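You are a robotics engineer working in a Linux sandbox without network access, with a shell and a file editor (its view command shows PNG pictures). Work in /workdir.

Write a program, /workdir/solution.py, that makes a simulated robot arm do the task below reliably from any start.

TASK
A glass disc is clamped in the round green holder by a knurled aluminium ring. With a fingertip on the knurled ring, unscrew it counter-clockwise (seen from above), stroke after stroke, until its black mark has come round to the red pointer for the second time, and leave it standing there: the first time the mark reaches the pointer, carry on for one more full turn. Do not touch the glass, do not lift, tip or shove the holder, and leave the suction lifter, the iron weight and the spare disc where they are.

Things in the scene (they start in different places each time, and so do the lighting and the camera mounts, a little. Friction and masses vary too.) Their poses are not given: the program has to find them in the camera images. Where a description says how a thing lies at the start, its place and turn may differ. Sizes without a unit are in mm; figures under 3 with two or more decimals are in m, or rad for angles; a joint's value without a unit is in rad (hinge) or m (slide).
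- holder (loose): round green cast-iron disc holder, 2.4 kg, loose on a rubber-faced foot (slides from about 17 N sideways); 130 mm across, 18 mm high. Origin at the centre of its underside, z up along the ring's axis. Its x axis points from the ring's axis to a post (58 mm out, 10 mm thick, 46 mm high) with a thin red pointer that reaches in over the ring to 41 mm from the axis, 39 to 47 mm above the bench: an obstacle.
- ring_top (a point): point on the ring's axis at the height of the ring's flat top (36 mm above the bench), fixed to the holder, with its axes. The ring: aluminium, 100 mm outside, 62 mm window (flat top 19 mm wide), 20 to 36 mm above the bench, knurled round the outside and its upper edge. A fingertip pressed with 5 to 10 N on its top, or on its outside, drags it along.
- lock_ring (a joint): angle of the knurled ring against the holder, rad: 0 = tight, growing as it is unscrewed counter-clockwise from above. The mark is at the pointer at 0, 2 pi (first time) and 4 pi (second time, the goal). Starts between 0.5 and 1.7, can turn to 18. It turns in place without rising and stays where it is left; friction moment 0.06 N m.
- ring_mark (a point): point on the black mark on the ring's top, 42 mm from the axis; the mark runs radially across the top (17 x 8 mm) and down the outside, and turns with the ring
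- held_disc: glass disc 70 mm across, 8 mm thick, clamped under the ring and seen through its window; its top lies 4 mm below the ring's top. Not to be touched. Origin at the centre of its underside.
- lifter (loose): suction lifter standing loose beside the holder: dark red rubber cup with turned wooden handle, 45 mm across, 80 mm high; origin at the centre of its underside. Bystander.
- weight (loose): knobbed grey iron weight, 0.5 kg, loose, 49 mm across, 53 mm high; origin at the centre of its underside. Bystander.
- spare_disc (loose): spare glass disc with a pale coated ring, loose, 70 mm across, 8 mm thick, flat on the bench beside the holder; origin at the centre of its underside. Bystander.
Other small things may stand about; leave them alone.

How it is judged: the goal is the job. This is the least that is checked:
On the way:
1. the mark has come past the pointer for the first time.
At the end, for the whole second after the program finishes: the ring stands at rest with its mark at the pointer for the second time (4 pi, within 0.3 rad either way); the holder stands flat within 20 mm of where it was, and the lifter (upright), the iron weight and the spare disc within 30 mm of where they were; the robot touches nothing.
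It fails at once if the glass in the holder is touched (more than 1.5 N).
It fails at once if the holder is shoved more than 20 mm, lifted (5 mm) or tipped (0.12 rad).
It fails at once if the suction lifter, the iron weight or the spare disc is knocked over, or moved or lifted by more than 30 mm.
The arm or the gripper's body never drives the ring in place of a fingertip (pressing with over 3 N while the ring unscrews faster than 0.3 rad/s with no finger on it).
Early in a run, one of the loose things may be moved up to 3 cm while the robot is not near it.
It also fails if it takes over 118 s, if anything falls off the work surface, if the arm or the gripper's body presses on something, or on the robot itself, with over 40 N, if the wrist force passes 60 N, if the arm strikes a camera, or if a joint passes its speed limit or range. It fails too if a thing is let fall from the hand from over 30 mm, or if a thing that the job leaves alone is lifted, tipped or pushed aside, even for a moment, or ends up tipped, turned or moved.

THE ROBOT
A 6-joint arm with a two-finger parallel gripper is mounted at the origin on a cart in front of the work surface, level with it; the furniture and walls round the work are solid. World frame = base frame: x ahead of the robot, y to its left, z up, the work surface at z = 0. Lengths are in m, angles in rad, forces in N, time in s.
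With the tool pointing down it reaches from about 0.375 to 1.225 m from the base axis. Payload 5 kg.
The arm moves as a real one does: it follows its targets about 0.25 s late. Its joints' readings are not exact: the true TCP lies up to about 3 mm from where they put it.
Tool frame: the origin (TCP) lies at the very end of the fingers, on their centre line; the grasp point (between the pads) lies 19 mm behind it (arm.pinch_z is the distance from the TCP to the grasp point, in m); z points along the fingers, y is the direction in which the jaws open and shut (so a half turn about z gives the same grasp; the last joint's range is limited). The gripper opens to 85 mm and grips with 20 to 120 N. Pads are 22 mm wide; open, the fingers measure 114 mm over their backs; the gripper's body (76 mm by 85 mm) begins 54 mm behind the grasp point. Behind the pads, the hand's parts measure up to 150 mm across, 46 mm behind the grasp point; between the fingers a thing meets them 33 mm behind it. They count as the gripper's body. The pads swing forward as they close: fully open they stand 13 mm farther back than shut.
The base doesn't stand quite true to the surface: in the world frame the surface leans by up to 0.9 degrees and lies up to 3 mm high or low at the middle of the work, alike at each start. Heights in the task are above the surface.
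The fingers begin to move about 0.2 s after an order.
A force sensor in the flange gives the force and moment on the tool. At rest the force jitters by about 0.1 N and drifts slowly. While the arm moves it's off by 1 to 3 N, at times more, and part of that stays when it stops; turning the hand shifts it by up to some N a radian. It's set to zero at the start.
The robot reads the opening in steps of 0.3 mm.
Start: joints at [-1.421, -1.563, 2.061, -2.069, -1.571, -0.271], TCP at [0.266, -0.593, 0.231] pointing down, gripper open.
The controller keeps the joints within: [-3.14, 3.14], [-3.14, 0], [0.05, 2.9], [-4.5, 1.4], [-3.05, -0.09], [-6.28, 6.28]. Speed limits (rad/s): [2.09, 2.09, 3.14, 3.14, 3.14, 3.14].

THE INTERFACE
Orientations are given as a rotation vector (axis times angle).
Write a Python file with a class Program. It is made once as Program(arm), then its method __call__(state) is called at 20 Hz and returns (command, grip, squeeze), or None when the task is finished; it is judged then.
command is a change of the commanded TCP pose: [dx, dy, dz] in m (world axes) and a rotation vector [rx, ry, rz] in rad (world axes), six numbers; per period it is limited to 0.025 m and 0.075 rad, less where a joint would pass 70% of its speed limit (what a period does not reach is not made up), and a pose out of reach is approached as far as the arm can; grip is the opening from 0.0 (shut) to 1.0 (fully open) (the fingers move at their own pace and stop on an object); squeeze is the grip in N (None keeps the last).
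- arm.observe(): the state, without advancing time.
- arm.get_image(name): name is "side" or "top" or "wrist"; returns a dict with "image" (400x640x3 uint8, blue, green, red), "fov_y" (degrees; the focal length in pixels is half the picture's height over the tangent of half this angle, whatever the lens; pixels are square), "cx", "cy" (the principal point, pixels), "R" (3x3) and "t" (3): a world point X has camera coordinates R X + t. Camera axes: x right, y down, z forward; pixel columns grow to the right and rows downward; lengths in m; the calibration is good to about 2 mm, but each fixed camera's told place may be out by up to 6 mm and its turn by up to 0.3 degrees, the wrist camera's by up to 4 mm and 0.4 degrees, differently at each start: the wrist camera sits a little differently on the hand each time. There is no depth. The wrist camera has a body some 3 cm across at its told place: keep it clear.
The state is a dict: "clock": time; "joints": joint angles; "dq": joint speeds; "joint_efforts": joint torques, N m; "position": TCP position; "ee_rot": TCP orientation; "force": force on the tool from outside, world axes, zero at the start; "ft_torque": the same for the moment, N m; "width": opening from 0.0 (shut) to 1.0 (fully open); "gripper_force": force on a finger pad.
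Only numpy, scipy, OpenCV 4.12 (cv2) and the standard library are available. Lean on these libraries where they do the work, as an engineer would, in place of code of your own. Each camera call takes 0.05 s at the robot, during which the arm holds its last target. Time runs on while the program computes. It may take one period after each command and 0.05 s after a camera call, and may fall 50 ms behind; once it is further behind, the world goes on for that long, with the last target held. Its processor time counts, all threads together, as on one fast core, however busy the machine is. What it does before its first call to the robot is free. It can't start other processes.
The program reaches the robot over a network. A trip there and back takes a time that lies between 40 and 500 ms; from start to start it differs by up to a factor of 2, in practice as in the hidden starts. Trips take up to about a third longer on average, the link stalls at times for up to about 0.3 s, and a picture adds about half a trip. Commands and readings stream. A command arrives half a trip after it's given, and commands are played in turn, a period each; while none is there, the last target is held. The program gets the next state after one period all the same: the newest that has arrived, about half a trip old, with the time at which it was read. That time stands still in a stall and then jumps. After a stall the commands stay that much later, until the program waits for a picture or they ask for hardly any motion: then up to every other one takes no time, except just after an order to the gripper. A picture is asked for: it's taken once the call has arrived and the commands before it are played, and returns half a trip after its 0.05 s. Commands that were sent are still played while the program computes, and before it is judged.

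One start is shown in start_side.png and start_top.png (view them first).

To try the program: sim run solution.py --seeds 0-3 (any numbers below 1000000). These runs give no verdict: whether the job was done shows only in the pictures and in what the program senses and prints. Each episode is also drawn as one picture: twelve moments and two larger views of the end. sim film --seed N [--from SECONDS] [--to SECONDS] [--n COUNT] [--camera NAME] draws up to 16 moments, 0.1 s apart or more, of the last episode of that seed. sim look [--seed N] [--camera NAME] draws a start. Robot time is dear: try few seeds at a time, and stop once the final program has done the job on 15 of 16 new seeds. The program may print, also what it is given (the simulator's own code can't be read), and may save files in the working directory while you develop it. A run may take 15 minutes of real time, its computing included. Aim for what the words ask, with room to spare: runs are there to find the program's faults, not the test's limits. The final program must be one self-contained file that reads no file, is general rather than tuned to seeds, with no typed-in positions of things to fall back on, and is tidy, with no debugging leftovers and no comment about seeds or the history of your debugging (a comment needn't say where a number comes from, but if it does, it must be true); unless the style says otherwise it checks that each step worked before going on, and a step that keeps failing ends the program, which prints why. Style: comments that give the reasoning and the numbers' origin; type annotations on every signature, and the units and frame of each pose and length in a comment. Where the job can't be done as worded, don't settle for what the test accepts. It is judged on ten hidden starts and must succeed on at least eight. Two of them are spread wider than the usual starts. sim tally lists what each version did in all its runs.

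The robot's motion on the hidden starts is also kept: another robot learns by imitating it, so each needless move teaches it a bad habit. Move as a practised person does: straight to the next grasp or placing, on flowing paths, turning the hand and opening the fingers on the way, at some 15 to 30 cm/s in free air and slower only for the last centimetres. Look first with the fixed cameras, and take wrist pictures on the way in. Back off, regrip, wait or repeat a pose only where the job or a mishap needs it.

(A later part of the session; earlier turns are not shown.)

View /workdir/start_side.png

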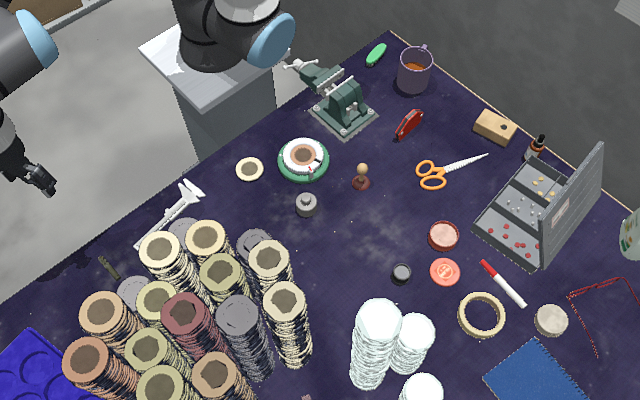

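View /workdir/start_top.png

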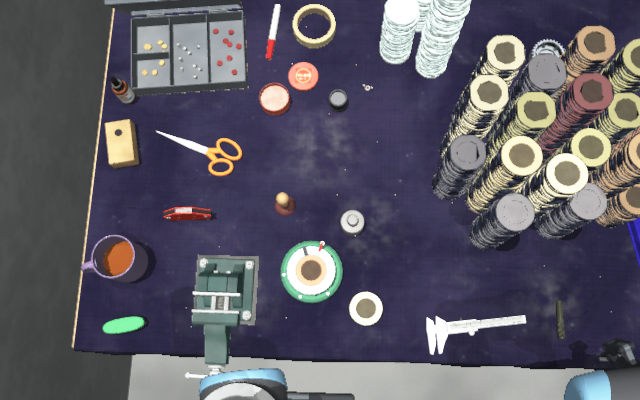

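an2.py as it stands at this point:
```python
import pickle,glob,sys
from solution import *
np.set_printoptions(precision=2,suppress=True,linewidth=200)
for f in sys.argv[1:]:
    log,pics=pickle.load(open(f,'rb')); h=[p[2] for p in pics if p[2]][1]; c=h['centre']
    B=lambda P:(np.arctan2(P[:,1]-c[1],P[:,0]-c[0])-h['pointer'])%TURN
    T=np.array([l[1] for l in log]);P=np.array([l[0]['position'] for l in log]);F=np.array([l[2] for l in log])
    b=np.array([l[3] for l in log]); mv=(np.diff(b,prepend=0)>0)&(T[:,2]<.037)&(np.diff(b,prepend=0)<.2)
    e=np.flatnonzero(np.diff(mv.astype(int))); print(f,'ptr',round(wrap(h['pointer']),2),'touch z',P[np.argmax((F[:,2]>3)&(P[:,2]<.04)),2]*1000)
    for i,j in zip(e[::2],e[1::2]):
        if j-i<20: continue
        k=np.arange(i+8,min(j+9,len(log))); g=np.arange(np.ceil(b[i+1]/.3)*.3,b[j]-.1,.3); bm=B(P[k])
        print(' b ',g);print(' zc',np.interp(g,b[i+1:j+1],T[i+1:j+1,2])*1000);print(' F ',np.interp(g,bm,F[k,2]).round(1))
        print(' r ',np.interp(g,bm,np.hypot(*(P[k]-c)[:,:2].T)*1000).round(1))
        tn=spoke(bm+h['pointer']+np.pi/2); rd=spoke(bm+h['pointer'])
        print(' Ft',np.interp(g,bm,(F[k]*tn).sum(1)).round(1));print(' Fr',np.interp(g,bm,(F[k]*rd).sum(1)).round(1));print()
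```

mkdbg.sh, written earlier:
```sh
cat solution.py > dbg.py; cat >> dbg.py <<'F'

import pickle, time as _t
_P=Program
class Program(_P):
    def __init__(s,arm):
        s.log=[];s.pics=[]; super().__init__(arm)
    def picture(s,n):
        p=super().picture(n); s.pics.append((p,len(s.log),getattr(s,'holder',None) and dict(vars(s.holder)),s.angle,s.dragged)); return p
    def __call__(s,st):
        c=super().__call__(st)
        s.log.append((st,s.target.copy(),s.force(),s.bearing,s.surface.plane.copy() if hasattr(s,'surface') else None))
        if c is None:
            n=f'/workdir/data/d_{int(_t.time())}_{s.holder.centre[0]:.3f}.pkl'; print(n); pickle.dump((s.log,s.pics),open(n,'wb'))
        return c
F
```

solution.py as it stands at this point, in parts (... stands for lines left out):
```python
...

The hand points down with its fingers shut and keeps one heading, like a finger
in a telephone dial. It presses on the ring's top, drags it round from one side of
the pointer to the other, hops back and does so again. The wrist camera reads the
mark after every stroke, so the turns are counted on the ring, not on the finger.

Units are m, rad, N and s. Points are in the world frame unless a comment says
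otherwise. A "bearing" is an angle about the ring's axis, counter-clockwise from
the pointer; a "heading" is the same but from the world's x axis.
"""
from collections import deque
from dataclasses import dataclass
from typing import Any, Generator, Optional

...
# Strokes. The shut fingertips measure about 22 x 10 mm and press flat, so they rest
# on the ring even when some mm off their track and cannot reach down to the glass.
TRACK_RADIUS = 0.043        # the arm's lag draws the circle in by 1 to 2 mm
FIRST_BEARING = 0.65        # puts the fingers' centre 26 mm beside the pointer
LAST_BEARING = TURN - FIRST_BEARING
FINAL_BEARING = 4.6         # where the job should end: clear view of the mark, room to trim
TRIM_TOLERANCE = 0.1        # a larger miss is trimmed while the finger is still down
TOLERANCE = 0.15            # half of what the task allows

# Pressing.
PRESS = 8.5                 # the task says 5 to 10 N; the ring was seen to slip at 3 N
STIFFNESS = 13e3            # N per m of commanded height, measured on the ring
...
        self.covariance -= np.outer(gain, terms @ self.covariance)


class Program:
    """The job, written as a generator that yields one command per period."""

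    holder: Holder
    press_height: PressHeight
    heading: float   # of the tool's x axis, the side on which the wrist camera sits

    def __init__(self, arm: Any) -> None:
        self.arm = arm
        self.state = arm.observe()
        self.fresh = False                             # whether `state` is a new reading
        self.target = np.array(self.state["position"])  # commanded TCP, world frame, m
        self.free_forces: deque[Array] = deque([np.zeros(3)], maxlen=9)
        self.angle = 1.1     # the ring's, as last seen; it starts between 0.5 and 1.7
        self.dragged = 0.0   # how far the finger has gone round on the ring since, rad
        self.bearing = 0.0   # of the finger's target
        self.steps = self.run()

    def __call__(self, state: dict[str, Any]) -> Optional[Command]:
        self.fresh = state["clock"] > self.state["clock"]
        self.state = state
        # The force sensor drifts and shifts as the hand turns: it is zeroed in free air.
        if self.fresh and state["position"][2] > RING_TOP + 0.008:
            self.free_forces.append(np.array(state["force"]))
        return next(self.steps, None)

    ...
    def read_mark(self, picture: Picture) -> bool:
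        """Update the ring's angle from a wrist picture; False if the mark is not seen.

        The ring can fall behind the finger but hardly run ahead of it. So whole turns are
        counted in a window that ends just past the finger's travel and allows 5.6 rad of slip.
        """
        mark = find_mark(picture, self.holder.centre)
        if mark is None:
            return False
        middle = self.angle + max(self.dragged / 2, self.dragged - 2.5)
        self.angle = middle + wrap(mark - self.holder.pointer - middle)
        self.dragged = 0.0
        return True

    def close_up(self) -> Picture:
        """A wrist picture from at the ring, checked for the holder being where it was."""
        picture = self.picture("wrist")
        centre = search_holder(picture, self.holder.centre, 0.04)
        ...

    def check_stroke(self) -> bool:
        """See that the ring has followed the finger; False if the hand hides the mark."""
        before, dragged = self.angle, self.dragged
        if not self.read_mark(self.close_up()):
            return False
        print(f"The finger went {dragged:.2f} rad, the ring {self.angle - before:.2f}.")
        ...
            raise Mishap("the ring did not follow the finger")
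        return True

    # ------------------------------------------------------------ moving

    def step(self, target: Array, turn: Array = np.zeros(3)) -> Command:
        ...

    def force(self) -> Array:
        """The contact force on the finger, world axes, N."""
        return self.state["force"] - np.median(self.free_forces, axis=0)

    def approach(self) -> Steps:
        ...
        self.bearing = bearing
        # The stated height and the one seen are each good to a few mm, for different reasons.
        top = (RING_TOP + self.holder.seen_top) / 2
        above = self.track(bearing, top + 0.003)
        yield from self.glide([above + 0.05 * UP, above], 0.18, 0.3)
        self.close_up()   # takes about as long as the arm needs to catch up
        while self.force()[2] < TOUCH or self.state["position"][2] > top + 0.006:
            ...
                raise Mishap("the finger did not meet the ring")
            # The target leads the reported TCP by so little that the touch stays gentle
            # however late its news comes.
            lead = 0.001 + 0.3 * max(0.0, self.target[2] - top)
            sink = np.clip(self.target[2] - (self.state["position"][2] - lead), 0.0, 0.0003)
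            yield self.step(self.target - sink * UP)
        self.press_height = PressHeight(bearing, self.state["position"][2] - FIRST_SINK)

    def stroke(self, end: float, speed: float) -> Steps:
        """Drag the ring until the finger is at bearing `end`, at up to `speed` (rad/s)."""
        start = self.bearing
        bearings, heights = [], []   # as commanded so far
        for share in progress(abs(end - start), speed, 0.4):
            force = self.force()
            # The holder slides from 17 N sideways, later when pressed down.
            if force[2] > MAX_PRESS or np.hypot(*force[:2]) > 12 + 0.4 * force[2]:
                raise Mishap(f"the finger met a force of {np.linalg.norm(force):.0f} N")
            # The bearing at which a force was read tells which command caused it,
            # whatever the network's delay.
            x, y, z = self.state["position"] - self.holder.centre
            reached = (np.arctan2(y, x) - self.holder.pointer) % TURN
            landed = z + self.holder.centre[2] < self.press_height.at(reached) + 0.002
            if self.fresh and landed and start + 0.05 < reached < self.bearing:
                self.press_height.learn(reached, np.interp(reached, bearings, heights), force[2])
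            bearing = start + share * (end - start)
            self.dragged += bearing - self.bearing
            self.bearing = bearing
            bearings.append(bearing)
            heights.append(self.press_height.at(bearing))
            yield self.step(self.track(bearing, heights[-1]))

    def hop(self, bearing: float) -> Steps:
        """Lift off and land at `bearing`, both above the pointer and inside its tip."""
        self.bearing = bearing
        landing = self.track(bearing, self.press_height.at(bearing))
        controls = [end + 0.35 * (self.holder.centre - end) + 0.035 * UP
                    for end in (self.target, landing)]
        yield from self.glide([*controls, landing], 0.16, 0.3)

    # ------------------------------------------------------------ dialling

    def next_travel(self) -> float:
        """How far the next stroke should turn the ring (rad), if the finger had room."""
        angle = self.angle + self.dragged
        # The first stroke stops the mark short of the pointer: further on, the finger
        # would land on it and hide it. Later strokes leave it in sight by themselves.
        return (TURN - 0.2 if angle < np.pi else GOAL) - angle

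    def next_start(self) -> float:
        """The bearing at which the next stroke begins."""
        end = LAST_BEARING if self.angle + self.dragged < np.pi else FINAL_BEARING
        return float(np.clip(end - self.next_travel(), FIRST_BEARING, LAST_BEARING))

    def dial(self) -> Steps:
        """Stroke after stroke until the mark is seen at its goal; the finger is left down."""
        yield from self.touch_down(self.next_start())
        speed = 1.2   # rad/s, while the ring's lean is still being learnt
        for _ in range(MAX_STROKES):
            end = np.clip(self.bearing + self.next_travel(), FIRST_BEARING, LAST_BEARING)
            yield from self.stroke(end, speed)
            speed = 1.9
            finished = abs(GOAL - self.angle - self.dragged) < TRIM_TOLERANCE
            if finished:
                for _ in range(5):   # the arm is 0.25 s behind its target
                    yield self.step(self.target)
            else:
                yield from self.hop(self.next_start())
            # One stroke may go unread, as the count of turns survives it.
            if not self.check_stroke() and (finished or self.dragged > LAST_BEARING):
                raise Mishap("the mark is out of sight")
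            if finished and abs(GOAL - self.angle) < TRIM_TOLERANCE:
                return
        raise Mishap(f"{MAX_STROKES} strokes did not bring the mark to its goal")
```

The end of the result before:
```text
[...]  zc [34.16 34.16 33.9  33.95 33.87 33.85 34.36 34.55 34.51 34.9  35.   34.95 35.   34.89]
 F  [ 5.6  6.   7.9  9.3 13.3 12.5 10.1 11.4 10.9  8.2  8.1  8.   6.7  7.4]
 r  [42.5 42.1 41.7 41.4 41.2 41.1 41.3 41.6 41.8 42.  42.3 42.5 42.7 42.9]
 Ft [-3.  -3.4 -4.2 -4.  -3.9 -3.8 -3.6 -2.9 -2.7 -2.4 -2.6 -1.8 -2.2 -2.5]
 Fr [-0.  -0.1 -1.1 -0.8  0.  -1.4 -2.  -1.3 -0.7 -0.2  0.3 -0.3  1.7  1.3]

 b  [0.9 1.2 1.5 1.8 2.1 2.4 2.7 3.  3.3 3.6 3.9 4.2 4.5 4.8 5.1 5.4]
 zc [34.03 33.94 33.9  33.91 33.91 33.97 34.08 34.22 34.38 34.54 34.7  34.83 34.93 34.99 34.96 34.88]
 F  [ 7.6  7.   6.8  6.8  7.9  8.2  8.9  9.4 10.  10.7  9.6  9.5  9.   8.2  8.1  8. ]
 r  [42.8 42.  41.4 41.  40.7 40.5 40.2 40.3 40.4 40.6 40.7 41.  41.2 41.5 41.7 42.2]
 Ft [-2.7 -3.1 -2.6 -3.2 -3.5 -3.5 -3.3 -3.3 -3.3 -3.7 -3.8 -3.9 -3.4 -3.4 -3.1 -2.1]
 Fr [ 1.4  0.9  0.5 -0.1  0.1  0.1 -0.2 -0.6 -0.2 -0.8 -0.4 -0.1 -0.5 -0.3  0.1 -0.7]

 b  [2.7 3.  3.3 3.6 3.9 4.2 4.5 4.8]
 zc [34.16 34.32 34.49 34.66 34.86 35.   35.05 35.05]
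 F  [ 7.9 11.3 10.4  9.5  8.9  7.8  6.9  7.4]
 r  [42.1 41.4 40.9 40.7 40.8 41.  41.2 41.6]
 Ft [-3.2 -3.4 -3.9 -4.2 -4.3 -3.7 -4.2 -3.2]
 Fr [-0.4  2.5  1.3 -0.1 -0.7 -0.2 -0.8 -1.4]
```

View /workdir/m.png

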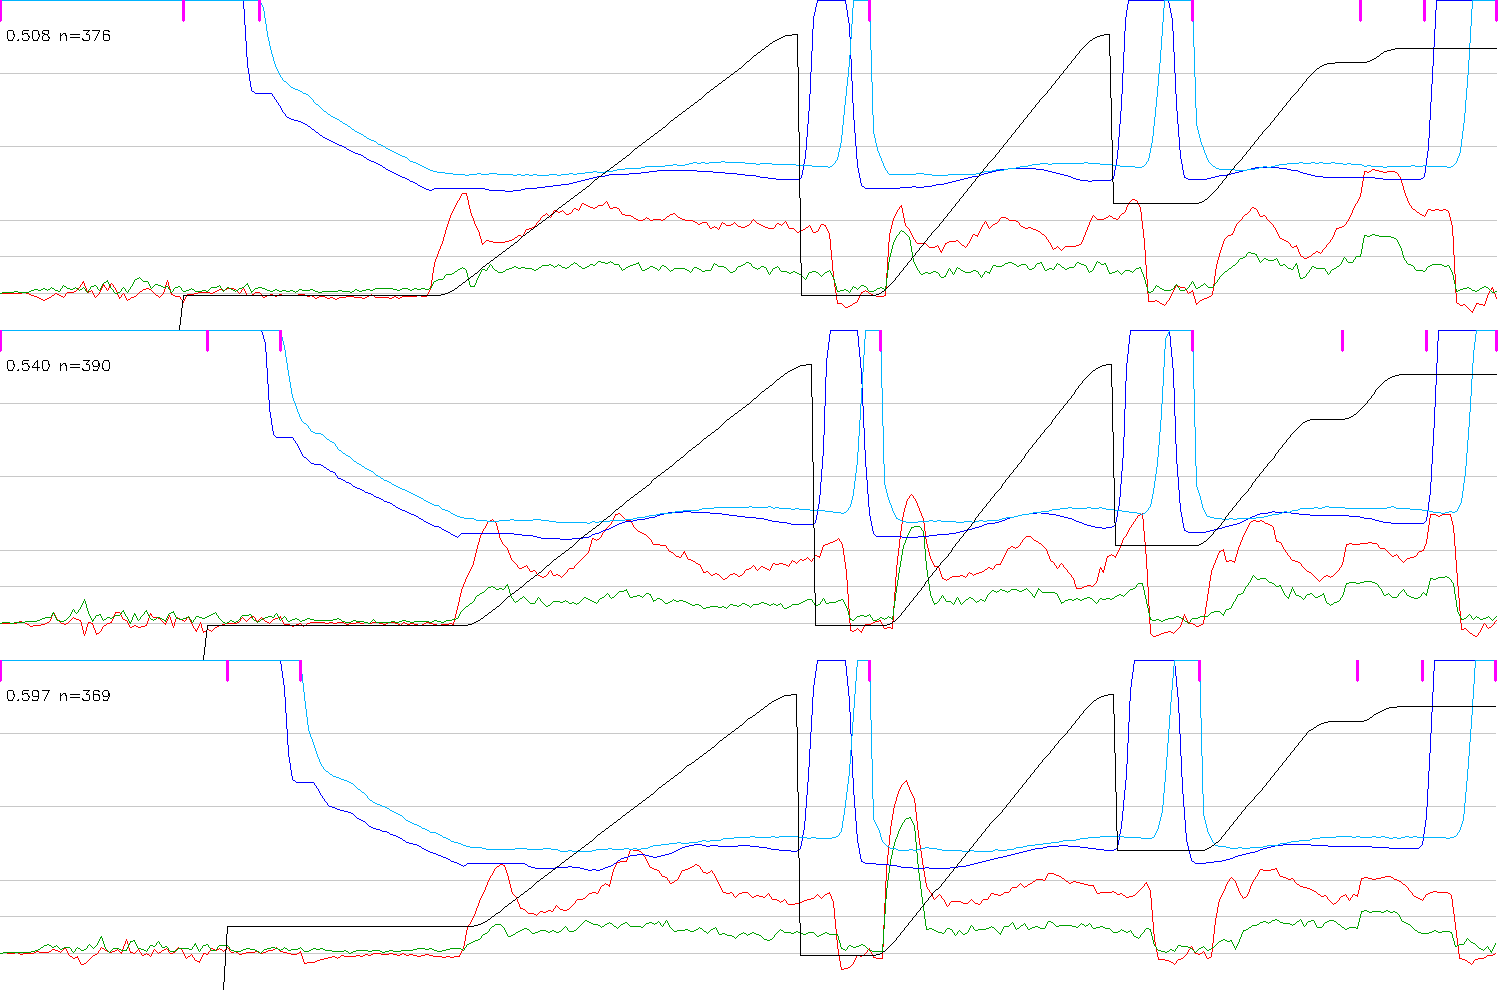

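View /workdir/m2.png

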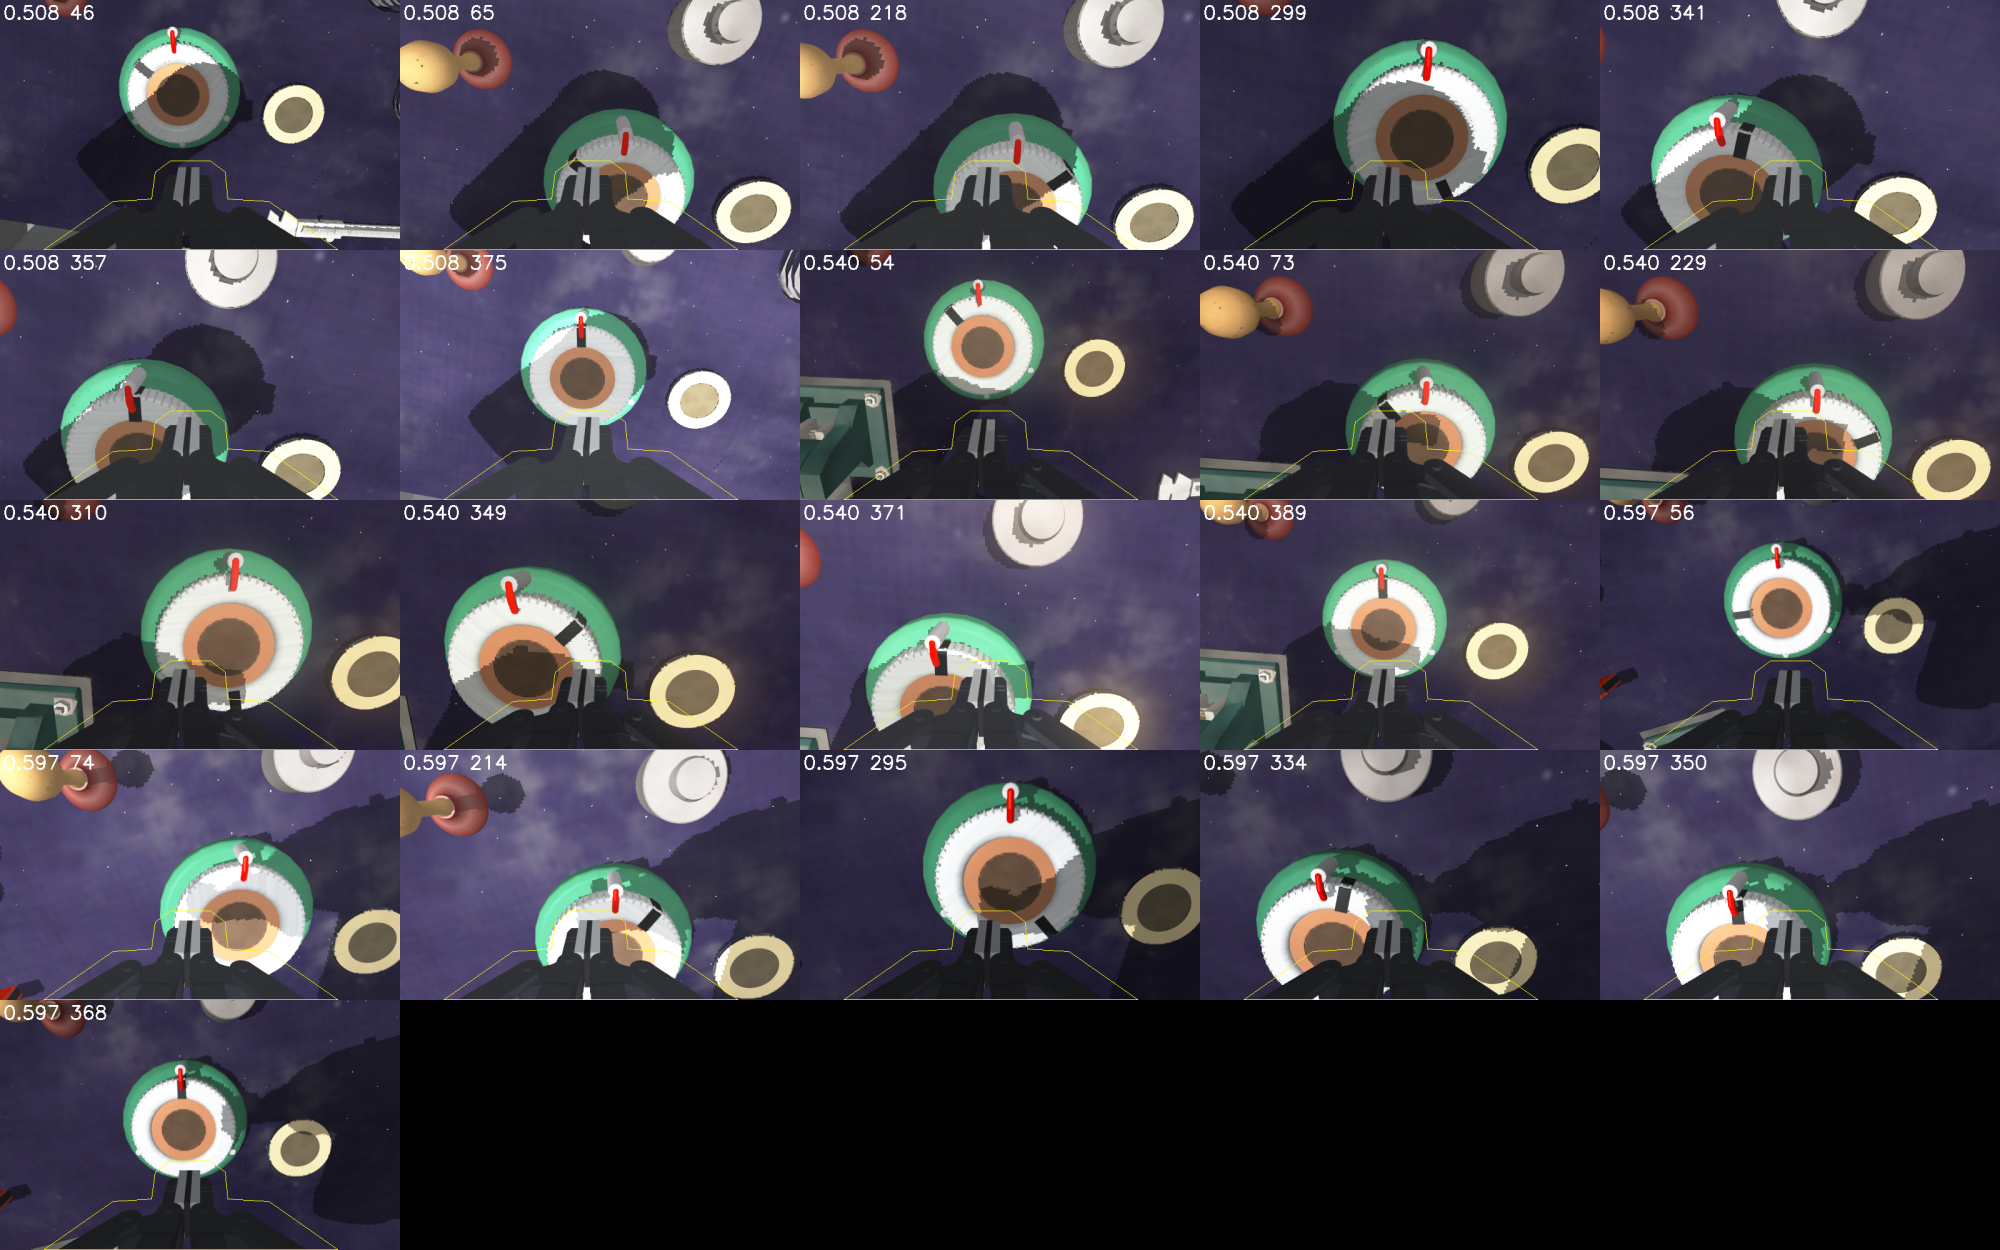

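```bash
cd /workdir; python3 - <<'E'
s=open('solution.py').read()
def rep(a,b):
    global s
    assert s.count(a)==1,a
    s=s.replace(a,b)
def between(a,b,new):
    global s
    i=s.index(a); j=s.index(b,i) if b else len(s)
    s=s[:i]+new+s[j:]
rep("from collections import deque\n","")
between("FIRST_BEARING =","# Pressing.",'''FIRST_BEARING = 0.62        # puts the fingers' centre 25 mm beside the pointer
LAST_BEARING = TURN - FIRST_BEARING
FINAL_BEARING = 4.9         # where the job should end: clear view of the mark, room to trim
FOLLOW = 0.9                # measured: the ring's turn per rad of the finger's, as the tips creep
TRIM_TOLERANCE = 0.1        # a larger miss is trimmed while the finger is still down
TOLERANCE = 0.2             # after lifting off; the task allows 0.3

''')
between("class Program:","    def run(",'''class Program:
    """The job, written as a generator that yields one command per period."""

    holder: Holder
    press_height: PressHeight
    heading: float       # of the tool's x axis, the side on which the wrist camera sits, rad
    force_zero: Array    # the force sensor's reading in free air, world axes, N

    def __init__(self, arm: Any) -> None:
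        self.arm = arm
        self.state = arm.observe()
        self.fresh = False   # whether `state` is a new reading; it repeats in a stall
        self.target = np.array(self.state["position"])   # commanded TCP, world frame, m
        self.bearing = 0.0   # of the target while at the ring, rad
        self.angle = 1.1     # the ring's as last seen, rad; it starts between 0.5 and 1.7
        self.unseen = 0.0    # how far the ring should have turned since then, rad
        self.steps = self.run()

    def __call__(self, state: dict[str, Any]) -> Optional[Command]:
        self.fresh = state["clock"] > self.state["clock"]
        self.state = state
        return next(self.steps, None)

''')
between('''        The ring can fall behind''',"    def close_up",'''        The ring can fall behind the finger but hardly run ahead of it. So whole turns are
        counted in a window that ends just past the expected angle and reaches back by
        more than a whole stroke.
        """
        mark = find_mark(picture, self.holder.centre)
        if mark is None:
            return False
        middle = self.angle + max(self.unseen / 2, self.unseen - 2.2)
        self.angle = middle + wrap(mark - self.holder.pointer - middle)
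        self.unseen = 0.0
        return True

''')
between("        before, dragged =","    # ------------------------------------------------------------ moving",'''        expected = self.angle + self.unseen
        if not self.read_mark(self.close_up()):
            return False
        print(f"The ring is at {self.angle:.2f} rad; {expected:.2f} was expected.")
        if abs(self.angle - expected) > 1.5:
            raise Mishap("the ring did not follow the finger")
        return True

''')
rep('np.median(self.free_forces, axis=0)','self.force_zero')
between("        above = self.track(bearing, top","        self.close_up()",'''        above = self.track(bearing, top + 0.0025)
        # Turning the hand has shifted the force sensor, so it is zeroed on the way down.
        readings = []
        for command in self.glide([above + 0.05 * UP, above], 0.18, 0.3):
            readings.append(self.state["force"])
            yield command
        self.force_zero = np.median(readings, axis=0)
''')
rep("lead = 0.001 +","lead = 0.0012 +")
between("    def stroke(",None,'''    def stroke(self, end: float, speed: float) -> Steps:
        """Drag the ring until the finger is at bearing `end`, at up to `speed` (rad/s)."""
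        start = self.bearing
        bearings, heights = [], []   # as commanded so far
        presses = []                 # as felt so far
        for share in progress(abs(end - start), speed, 0.4):
            tcp, force = self.state["position"], self.force()
            # The holder slides from 17 N sideways, later when it is pressed down.
            if force[2] > MAX_PRESS or np.hypot(*force[:2]) > 13 + 0.5 * force[2]:
                raise Mishap(f"the finger met a force of {np.linalg.norm(force):.0f} N")
            # The bearing at which a force was read tells which command caused it,
            # whatever the network's delay. Readings still from the hop are left out.
            x, y, _ = tcp - self.holder.centre
            reached = (np.arctan2(y, x) - self.holder.pointer) % TURN
            landed = tcp[2] < self.press_height.at(reached) + 0.002
            if self.fresh and landed and start + 0.05 < reached < self.bearing:
                self.press_height.learn(reached, np.interp(reached, bearings, heights), force[2])
                presses.append(force[2])
            bearing = start + share * (end - start)
            self.unseen += FOLLOW * (bearing - self.bearing)
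            self.bearing = bearing
            # 2 mm/s is enough to follow the lean and lets the press build up smoothly.
            rise = np.clip(self.press_height.at(bearing) - self.target[2], -0.0001, 0.0001)
            bearings.append(bearing)
            heights.append(self.target[2] + rise)
            yield self.step(self.track(bearing, heights[-1]))
        # A short trim is over before its forces are reported; the camera checks that one.
        if end - start > 2.0 and (not presses or np.median(presses) < TOUCH):
            raise Mishap("the finger did not keep pressing on the ring")

    def hop(self, bearing: float) -> Steps:
        """Lift off, pass both above the pointer and inside its tip, and land at `bearing`."""
        self.bearing = bearing
        # The finger lands lightly and steeply, so that it does not scrub at the holder.
        landing = self.track(bearing, self.press_height.at(bearing) + 0.0005)
        controls = [end + inward * (self.holder.centre - end) + 0.036 * UP
                    for end, inward in ((self.target, 0.55), (landing, 0.1))]
        yield from self.glide([*controls, landing], 0.16, 0.3)

    # ------------------------------------------------------------ dialling

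    def plan(self) -> tuple[float, float]:
        """The finger's travel wanted next, and the bearing at which it had best end (rad)."""
        angle = self.angle + self.unseen
        if angle < np.pi:
            # The first stroke stops the mark short of the pointer, where it can be read
            # when the finger lands on the pointer's other side.
            return (TURN - 0.35 - angle) / FOLLOW, LAST_BEARING
        return (GOAL - angle) / FOLLOW, FINAL_BEARING

    def next_start(self) -> float:
        """The bearing (rad) at which the next stroke begins."""
        travel, end = self.plan()
        return float(np.clip(end - travel, FIRST_BEARING, LAST_BEARING))

    def dial(self) -> Steps:
        """Stroke after stroke until the mark is seen at its goal; the finger is left down."""
        yield from self.touch_down(self.next_start())
        for count in range(MAX_STROKES):
            travel, _ = self.plan()
            end = np.clip(self.bearing + travel, FIRST_BEARING, LAST_BEARING)
            # The first stroke is slower, as the ring's lean is still being learnt.
            yield from self.stroke(end, 1.9 if count else 1.2)
            if abs(GOAL - self.angle - self.unseen) > TRIM_TOLERANCE:
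                yield from self.hop(self.next_start())
                # If the hand hides the mark here, the steady press vouches for the stroke
                # until the next reading.
                self.check_stroke()
                continue
            for _ in range(5):   # the arm is 0.25 s behind its target
                yield self.step(self.target)
            if not self.check_stroke():
                raise Mishap("the mark is not in sight near the pointer")
            if abs(GOAL - self.angle) < TRIM_TOLERANCE:
                return
        raise Mishap(f"{MAX_STROKES} strokes did not bring the mark to its goal")
''')
rep('''The wrist camera reads the
mark after every stroke, so the turns are counted on the ring, not on the finger.''','''The wrist camera reads the
mark between strokes and at the end, so it is the ring that is counted, not the finger.''')
open('solution.py','w').write(s)
E
sed -i "s/s.angle,s.dragged/s.angle,s.unseen/; s/s.force(),/s.force() if hasattr(s,'force_zero') else st['force']*0,/" mkdbg.sh
mv data/d_* old/; sh mkdbg.sh; sim run dbg.py --seeds 4-8; python3 an.py data/d_*; python3 an2.py data/d_* | grep touch
```

View /workdir/m.png

View /workdir/m2.png

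```text
seed 4: ran (20.99 s, 0.07 s of it while the program computed)
  peaks (forces smoothed over 0.04 s; joint_speed as a share of its limit): {'wrist_N': 15.54, 'joint_speed': 0.27}
  printed:
    The ring is at 10.47 rad; 10.47 was expected.
    The ring is at 12.50 rad; 12.57 was expected.
    Done: the ring stands +0.000 rad from 4 pi.
    /workdir/data/d_1799214351_0.593.pkl
seed 5: ran (21.85 s, 0.07 s of it while the program computed)
  peaks (forces smoothed over 0.04 s; joint_speed as a share of its limit): {'wrist_N': 26.3, 'joint_speed': 0.29}
  printed:
    The ring is at 5.69 rad; 5.51 was expected.
    The ring is at 10.24 rad; 10.23 was expected.
    The ring is at 12.64 rad; 12.57 was expected.
    Done: the ring stands +0.122 rad from 4 pi.
    /workdir/data/d_1799214352_0.462.pkl
seed 6: ran (23.43 s, 0.07 s of it while the program computed)
  peaks (forces smoothed over 0.04 s; joint_speed as a share of its limit): {'wrist_N': 22.91, 'joint_speed': 0.28}
  printed:
    The ring is at 5.17 rad; 5.10 was expected.
    The ring is at 12.56 rad; 12.57 was expected.
    Done: the ring stands +0.026 rad from 4 pi.
    /workdir/data/d_1799214353_0.521.pkl
seed 7: ran (22.22 s, 0.07 s of it while the program computed)
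  peaks (forces smoothed over 0.04 s; joint_speed as a share of its limit): {'wrist_N': 15.34, 'joint_speed': 0.27}
  printed:
    The ring is at 5.93 rad; 5.93 was expected.
    The ring is at 10.51 rad; 10.47 was expected.
    The ring is at 12.55 rad; 12.57 was expected.
    Done: the ring stands +0.035 rad from 4 pi.
    /workdir/data/d_1799214353_0.542.pkl
seed 8: ran (22.88 s, 0.05 s of it while the program computed)
  peaks (forces smoothed over 0.04 s; joint_speed as a share of its limit): {'wrist_N': 23.24, 'joint_speed': 0.27}
  printed:
    The ring is at 5.40 rad; 5.34 was expected.
    The ring is at 12.50 rad; 12.57 was expected.
    Done: the ring stands -0.044 rad from 4 pi.
    /workdir/data/d_1799214380_0.489.pkl
seed 4 drawn, picture: /workdir/pics/film_15_4.png
seed 5 drawn, picture: /workdir/pics/film_15_5.png
seed 6 drawn, picture: /workdir/pics/film_15_6.png
seed 7 drawn, picture: /workdir/pics/film_15_7.png
seed 8 drawn, picture: /workdir/pics/film_15_8.png
5 run
data/d_1799214351_0.593.pkl plane [34.  -0.1  0.5]
55 3.1 [584.8 -77.7  36. ] 9.5 ang 1.1 0.0 | win (array([ 7.9, -1.9,  0. ]), np.float64(31.5)) mark 1.47 ptr -0.035
74 4.42 [592.8 -79.7  36. ] 31.5 ang 1.66 0.0 | win (array([1.9, 0.4, 0. ]), np.float64(32.0)) mark None ptr 0.0
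199 11.23 [592.8 -79.7  36. ] 31.5 ang 1.66 4.28 | win None mark None ptr -0.009
281 15.71 [592.8 -79.7  36. ] 31.5 ang 1.66 8.81 | win (array([0.8, 0.3, 0. ]), np.float64(31.6)) mark -2.09 ptr 0.0
319 17.99 [592.8 -79.7  36. ] 31.5 ang 10.47 2.09 | win (array([ 1.4, -1.3,  0. ]), np.float64(31.5)) mark -0.07 ptr 0.0
336 19.22 [592.8 -79.7  36. ] 31.5 ang 12.5 0.0 | win (array([ 0.5, -0.2,  0. ]), np.float64(31.7)) mark -0.01 ptr -0.009
data/d_1799214352_0.462.pkl plane [34.3 -0.4  0.4]
52 2.96 [457.7 -66.4  36. ] 24.8 ang 1.1 0.0 | win (array([ 4.6, -3.1,  0. ]), np.float64(33.1)) mark 0.83 ptr -0.035
71 4.33 [462.3 -69.5  36. ] 33.2 ang 0.97 0.0 | win None mark None ptr 0.0
207 11.61 [462.3 -69.5  36. ] 33.2 ang 0.97 4.54 | win None mark -0.59 ptr 0.0
289 16.15 [462.3 -69.5  36. ] 33.2 ang 5.69 4.54 | win (array([0.4, 0.4, 0. ]), np.float64(33.1)) mark -2.33 ptr 0.0
330 18.72 [462.3 -69.5  36. ] 33.2 ang 10.24 2.33 | win (array([ 0.8, -0.6,  0. ]), np.float64(32.2)) mark 0.08 ptr -0.009
347 20.0 [462.3 -69.5  36. ] 33.2 ang 12.64 0.0 | win (array([0.2, 0.1, 0. ]), np.float64(33.1)) mark 0.13 ptr 0.0
data/d_1799214353_0.521.pkl plane [34.5 -0.4  0.4]
51 2.92 [ 522.3 -105.    36. ] 23.8 ang 1.1 0.0 | win (array([-1.1,  0.6,  0. ]), np.float64(38.1)) mark 0.58 ptr 0.009
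70 4.31 [ 521.1 -104.4   36. ] 38.1 ang 0.56 0.0 | win None mark None ptr -0.026
227 12.64 [ 521.1 -104.4   36. ] 38.1 ang 0.56 4.54 | win None mark -1.11 ptr -0.026
308 17.23 [ 521.1 -104.4   36. ] 38.1 ang 5.17 4.54 | win (array([-0.6, -1.1,  0. ]), np.float64(38.1)) mark None ptr -0.026
355 20.15 [ 521.1 -104.4   36. ] 38.1 ang 5.17 7.39 | win (array([-0.9,  0.5,  0. ]), np.float64(37.8)) mark -0.01 ptr 0.009
372 21.54 [ 521.1 -104.4   36. ] 38.1 ang 12.56 0.0 | win (array([-0.3, -0.1,  0. ]), np.float64(38.1)) mark 0.03 ptr 0.0
data/d_1799214353_0.542.pkl plane [34.1 -0.   0.6]
53 3.02 [543.2 -85.8  36. ] 25.1 ang 1.1 0.0 | win (array([-1.7, -0.1,  0. ]), np.float64(35.5)) mark 1.75 ptr 0.009
72 4.41 [541.6 -85.9  36. ] 35.5 ang 1.69 0.0 | win (array([ 0. , -0.4,  0. ]), np.float64(36.6)) mark None ptr -0.017
213 11.9 [541.6 -85.9  36. ] 35.5 ang 1.69 4.24 | win None mark -0.35 ptr -0.017
295 16.68 [541.6 -85.9  36. ] 35.5 ang 5.93 4.54 | win (array([ 0.4, -0.2,  0. ]), np.float64(35.9)) mark -2.06 ptr -0.009
333 19.05 [541.6 -85.9  36. ] 35.5 ang 10.51 2.06 | win (array([-0.2, -0. ,  0. ]), np.float64(35.5)) mark -0.02 ptr 0.0
350 20.35 [541.6 -85.9  36. ] 35.5 ang 12.55 0.0 | win (array([-0. , -0.1,  0. ]), np.float64(35.6)) mark 0.03 ptr 0.0
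data/d_1799214380_0.489.pkl plane [34.5 -0.3  0.5]
50 2.9 [488.6 -99.6  36. ] 19.6 ang 1.1 0.0 | win (array([1.1, 2.6, 0. ]), np.float64(35.5)) mark 0.85 ptr 0.061
69 4.54 [489.7 -97.   36. ] 35.4 ang 0.8 0.0 | win None mark None ptr -0.009
215 12.33 [489.7 -97.   36. ] 35.4 ang 0.8 4.54 | win None mark -0.88 ptr -0.009
297 16.93 [489.7 -97.   36. ] 35.4 ang 5.4 4.54 | win (array([-0.6, -0.1,  0. ]), np.float64(35.9)) mark None ptr -0.017
341 19.62 [489.7 -97.   36. ] 35.4 ang 5.4 7.16 | win (array([-0.3,  0.1,  0. ]), np.float64(35.1)) mark -0.07 ptr 0.0
358 20.97 [489.7 -97.   36. ] 35.4 ang 12.5 0.0 | win (array([-0.7,  0. ,  0. ]), np.float64(35.7)) mark -0.05 ptr -0.009
data/d_1799214351_0.593.pkl ptr 0.03 touch z 34.963727247428054
data/d_1799214352_0.462.pkl ptr -0.31 touch z 35.18052660644556
data/d_1799214353_0.521.pkl ptr -0.28 touch z 35.34666603738077
data/d_1799214353_0.542.pkl ptr 0.03 touch z 35.09985896161348
data/d_1799214380_0.489.pkl ptr -0.16 touch z 35.30100497410309
```

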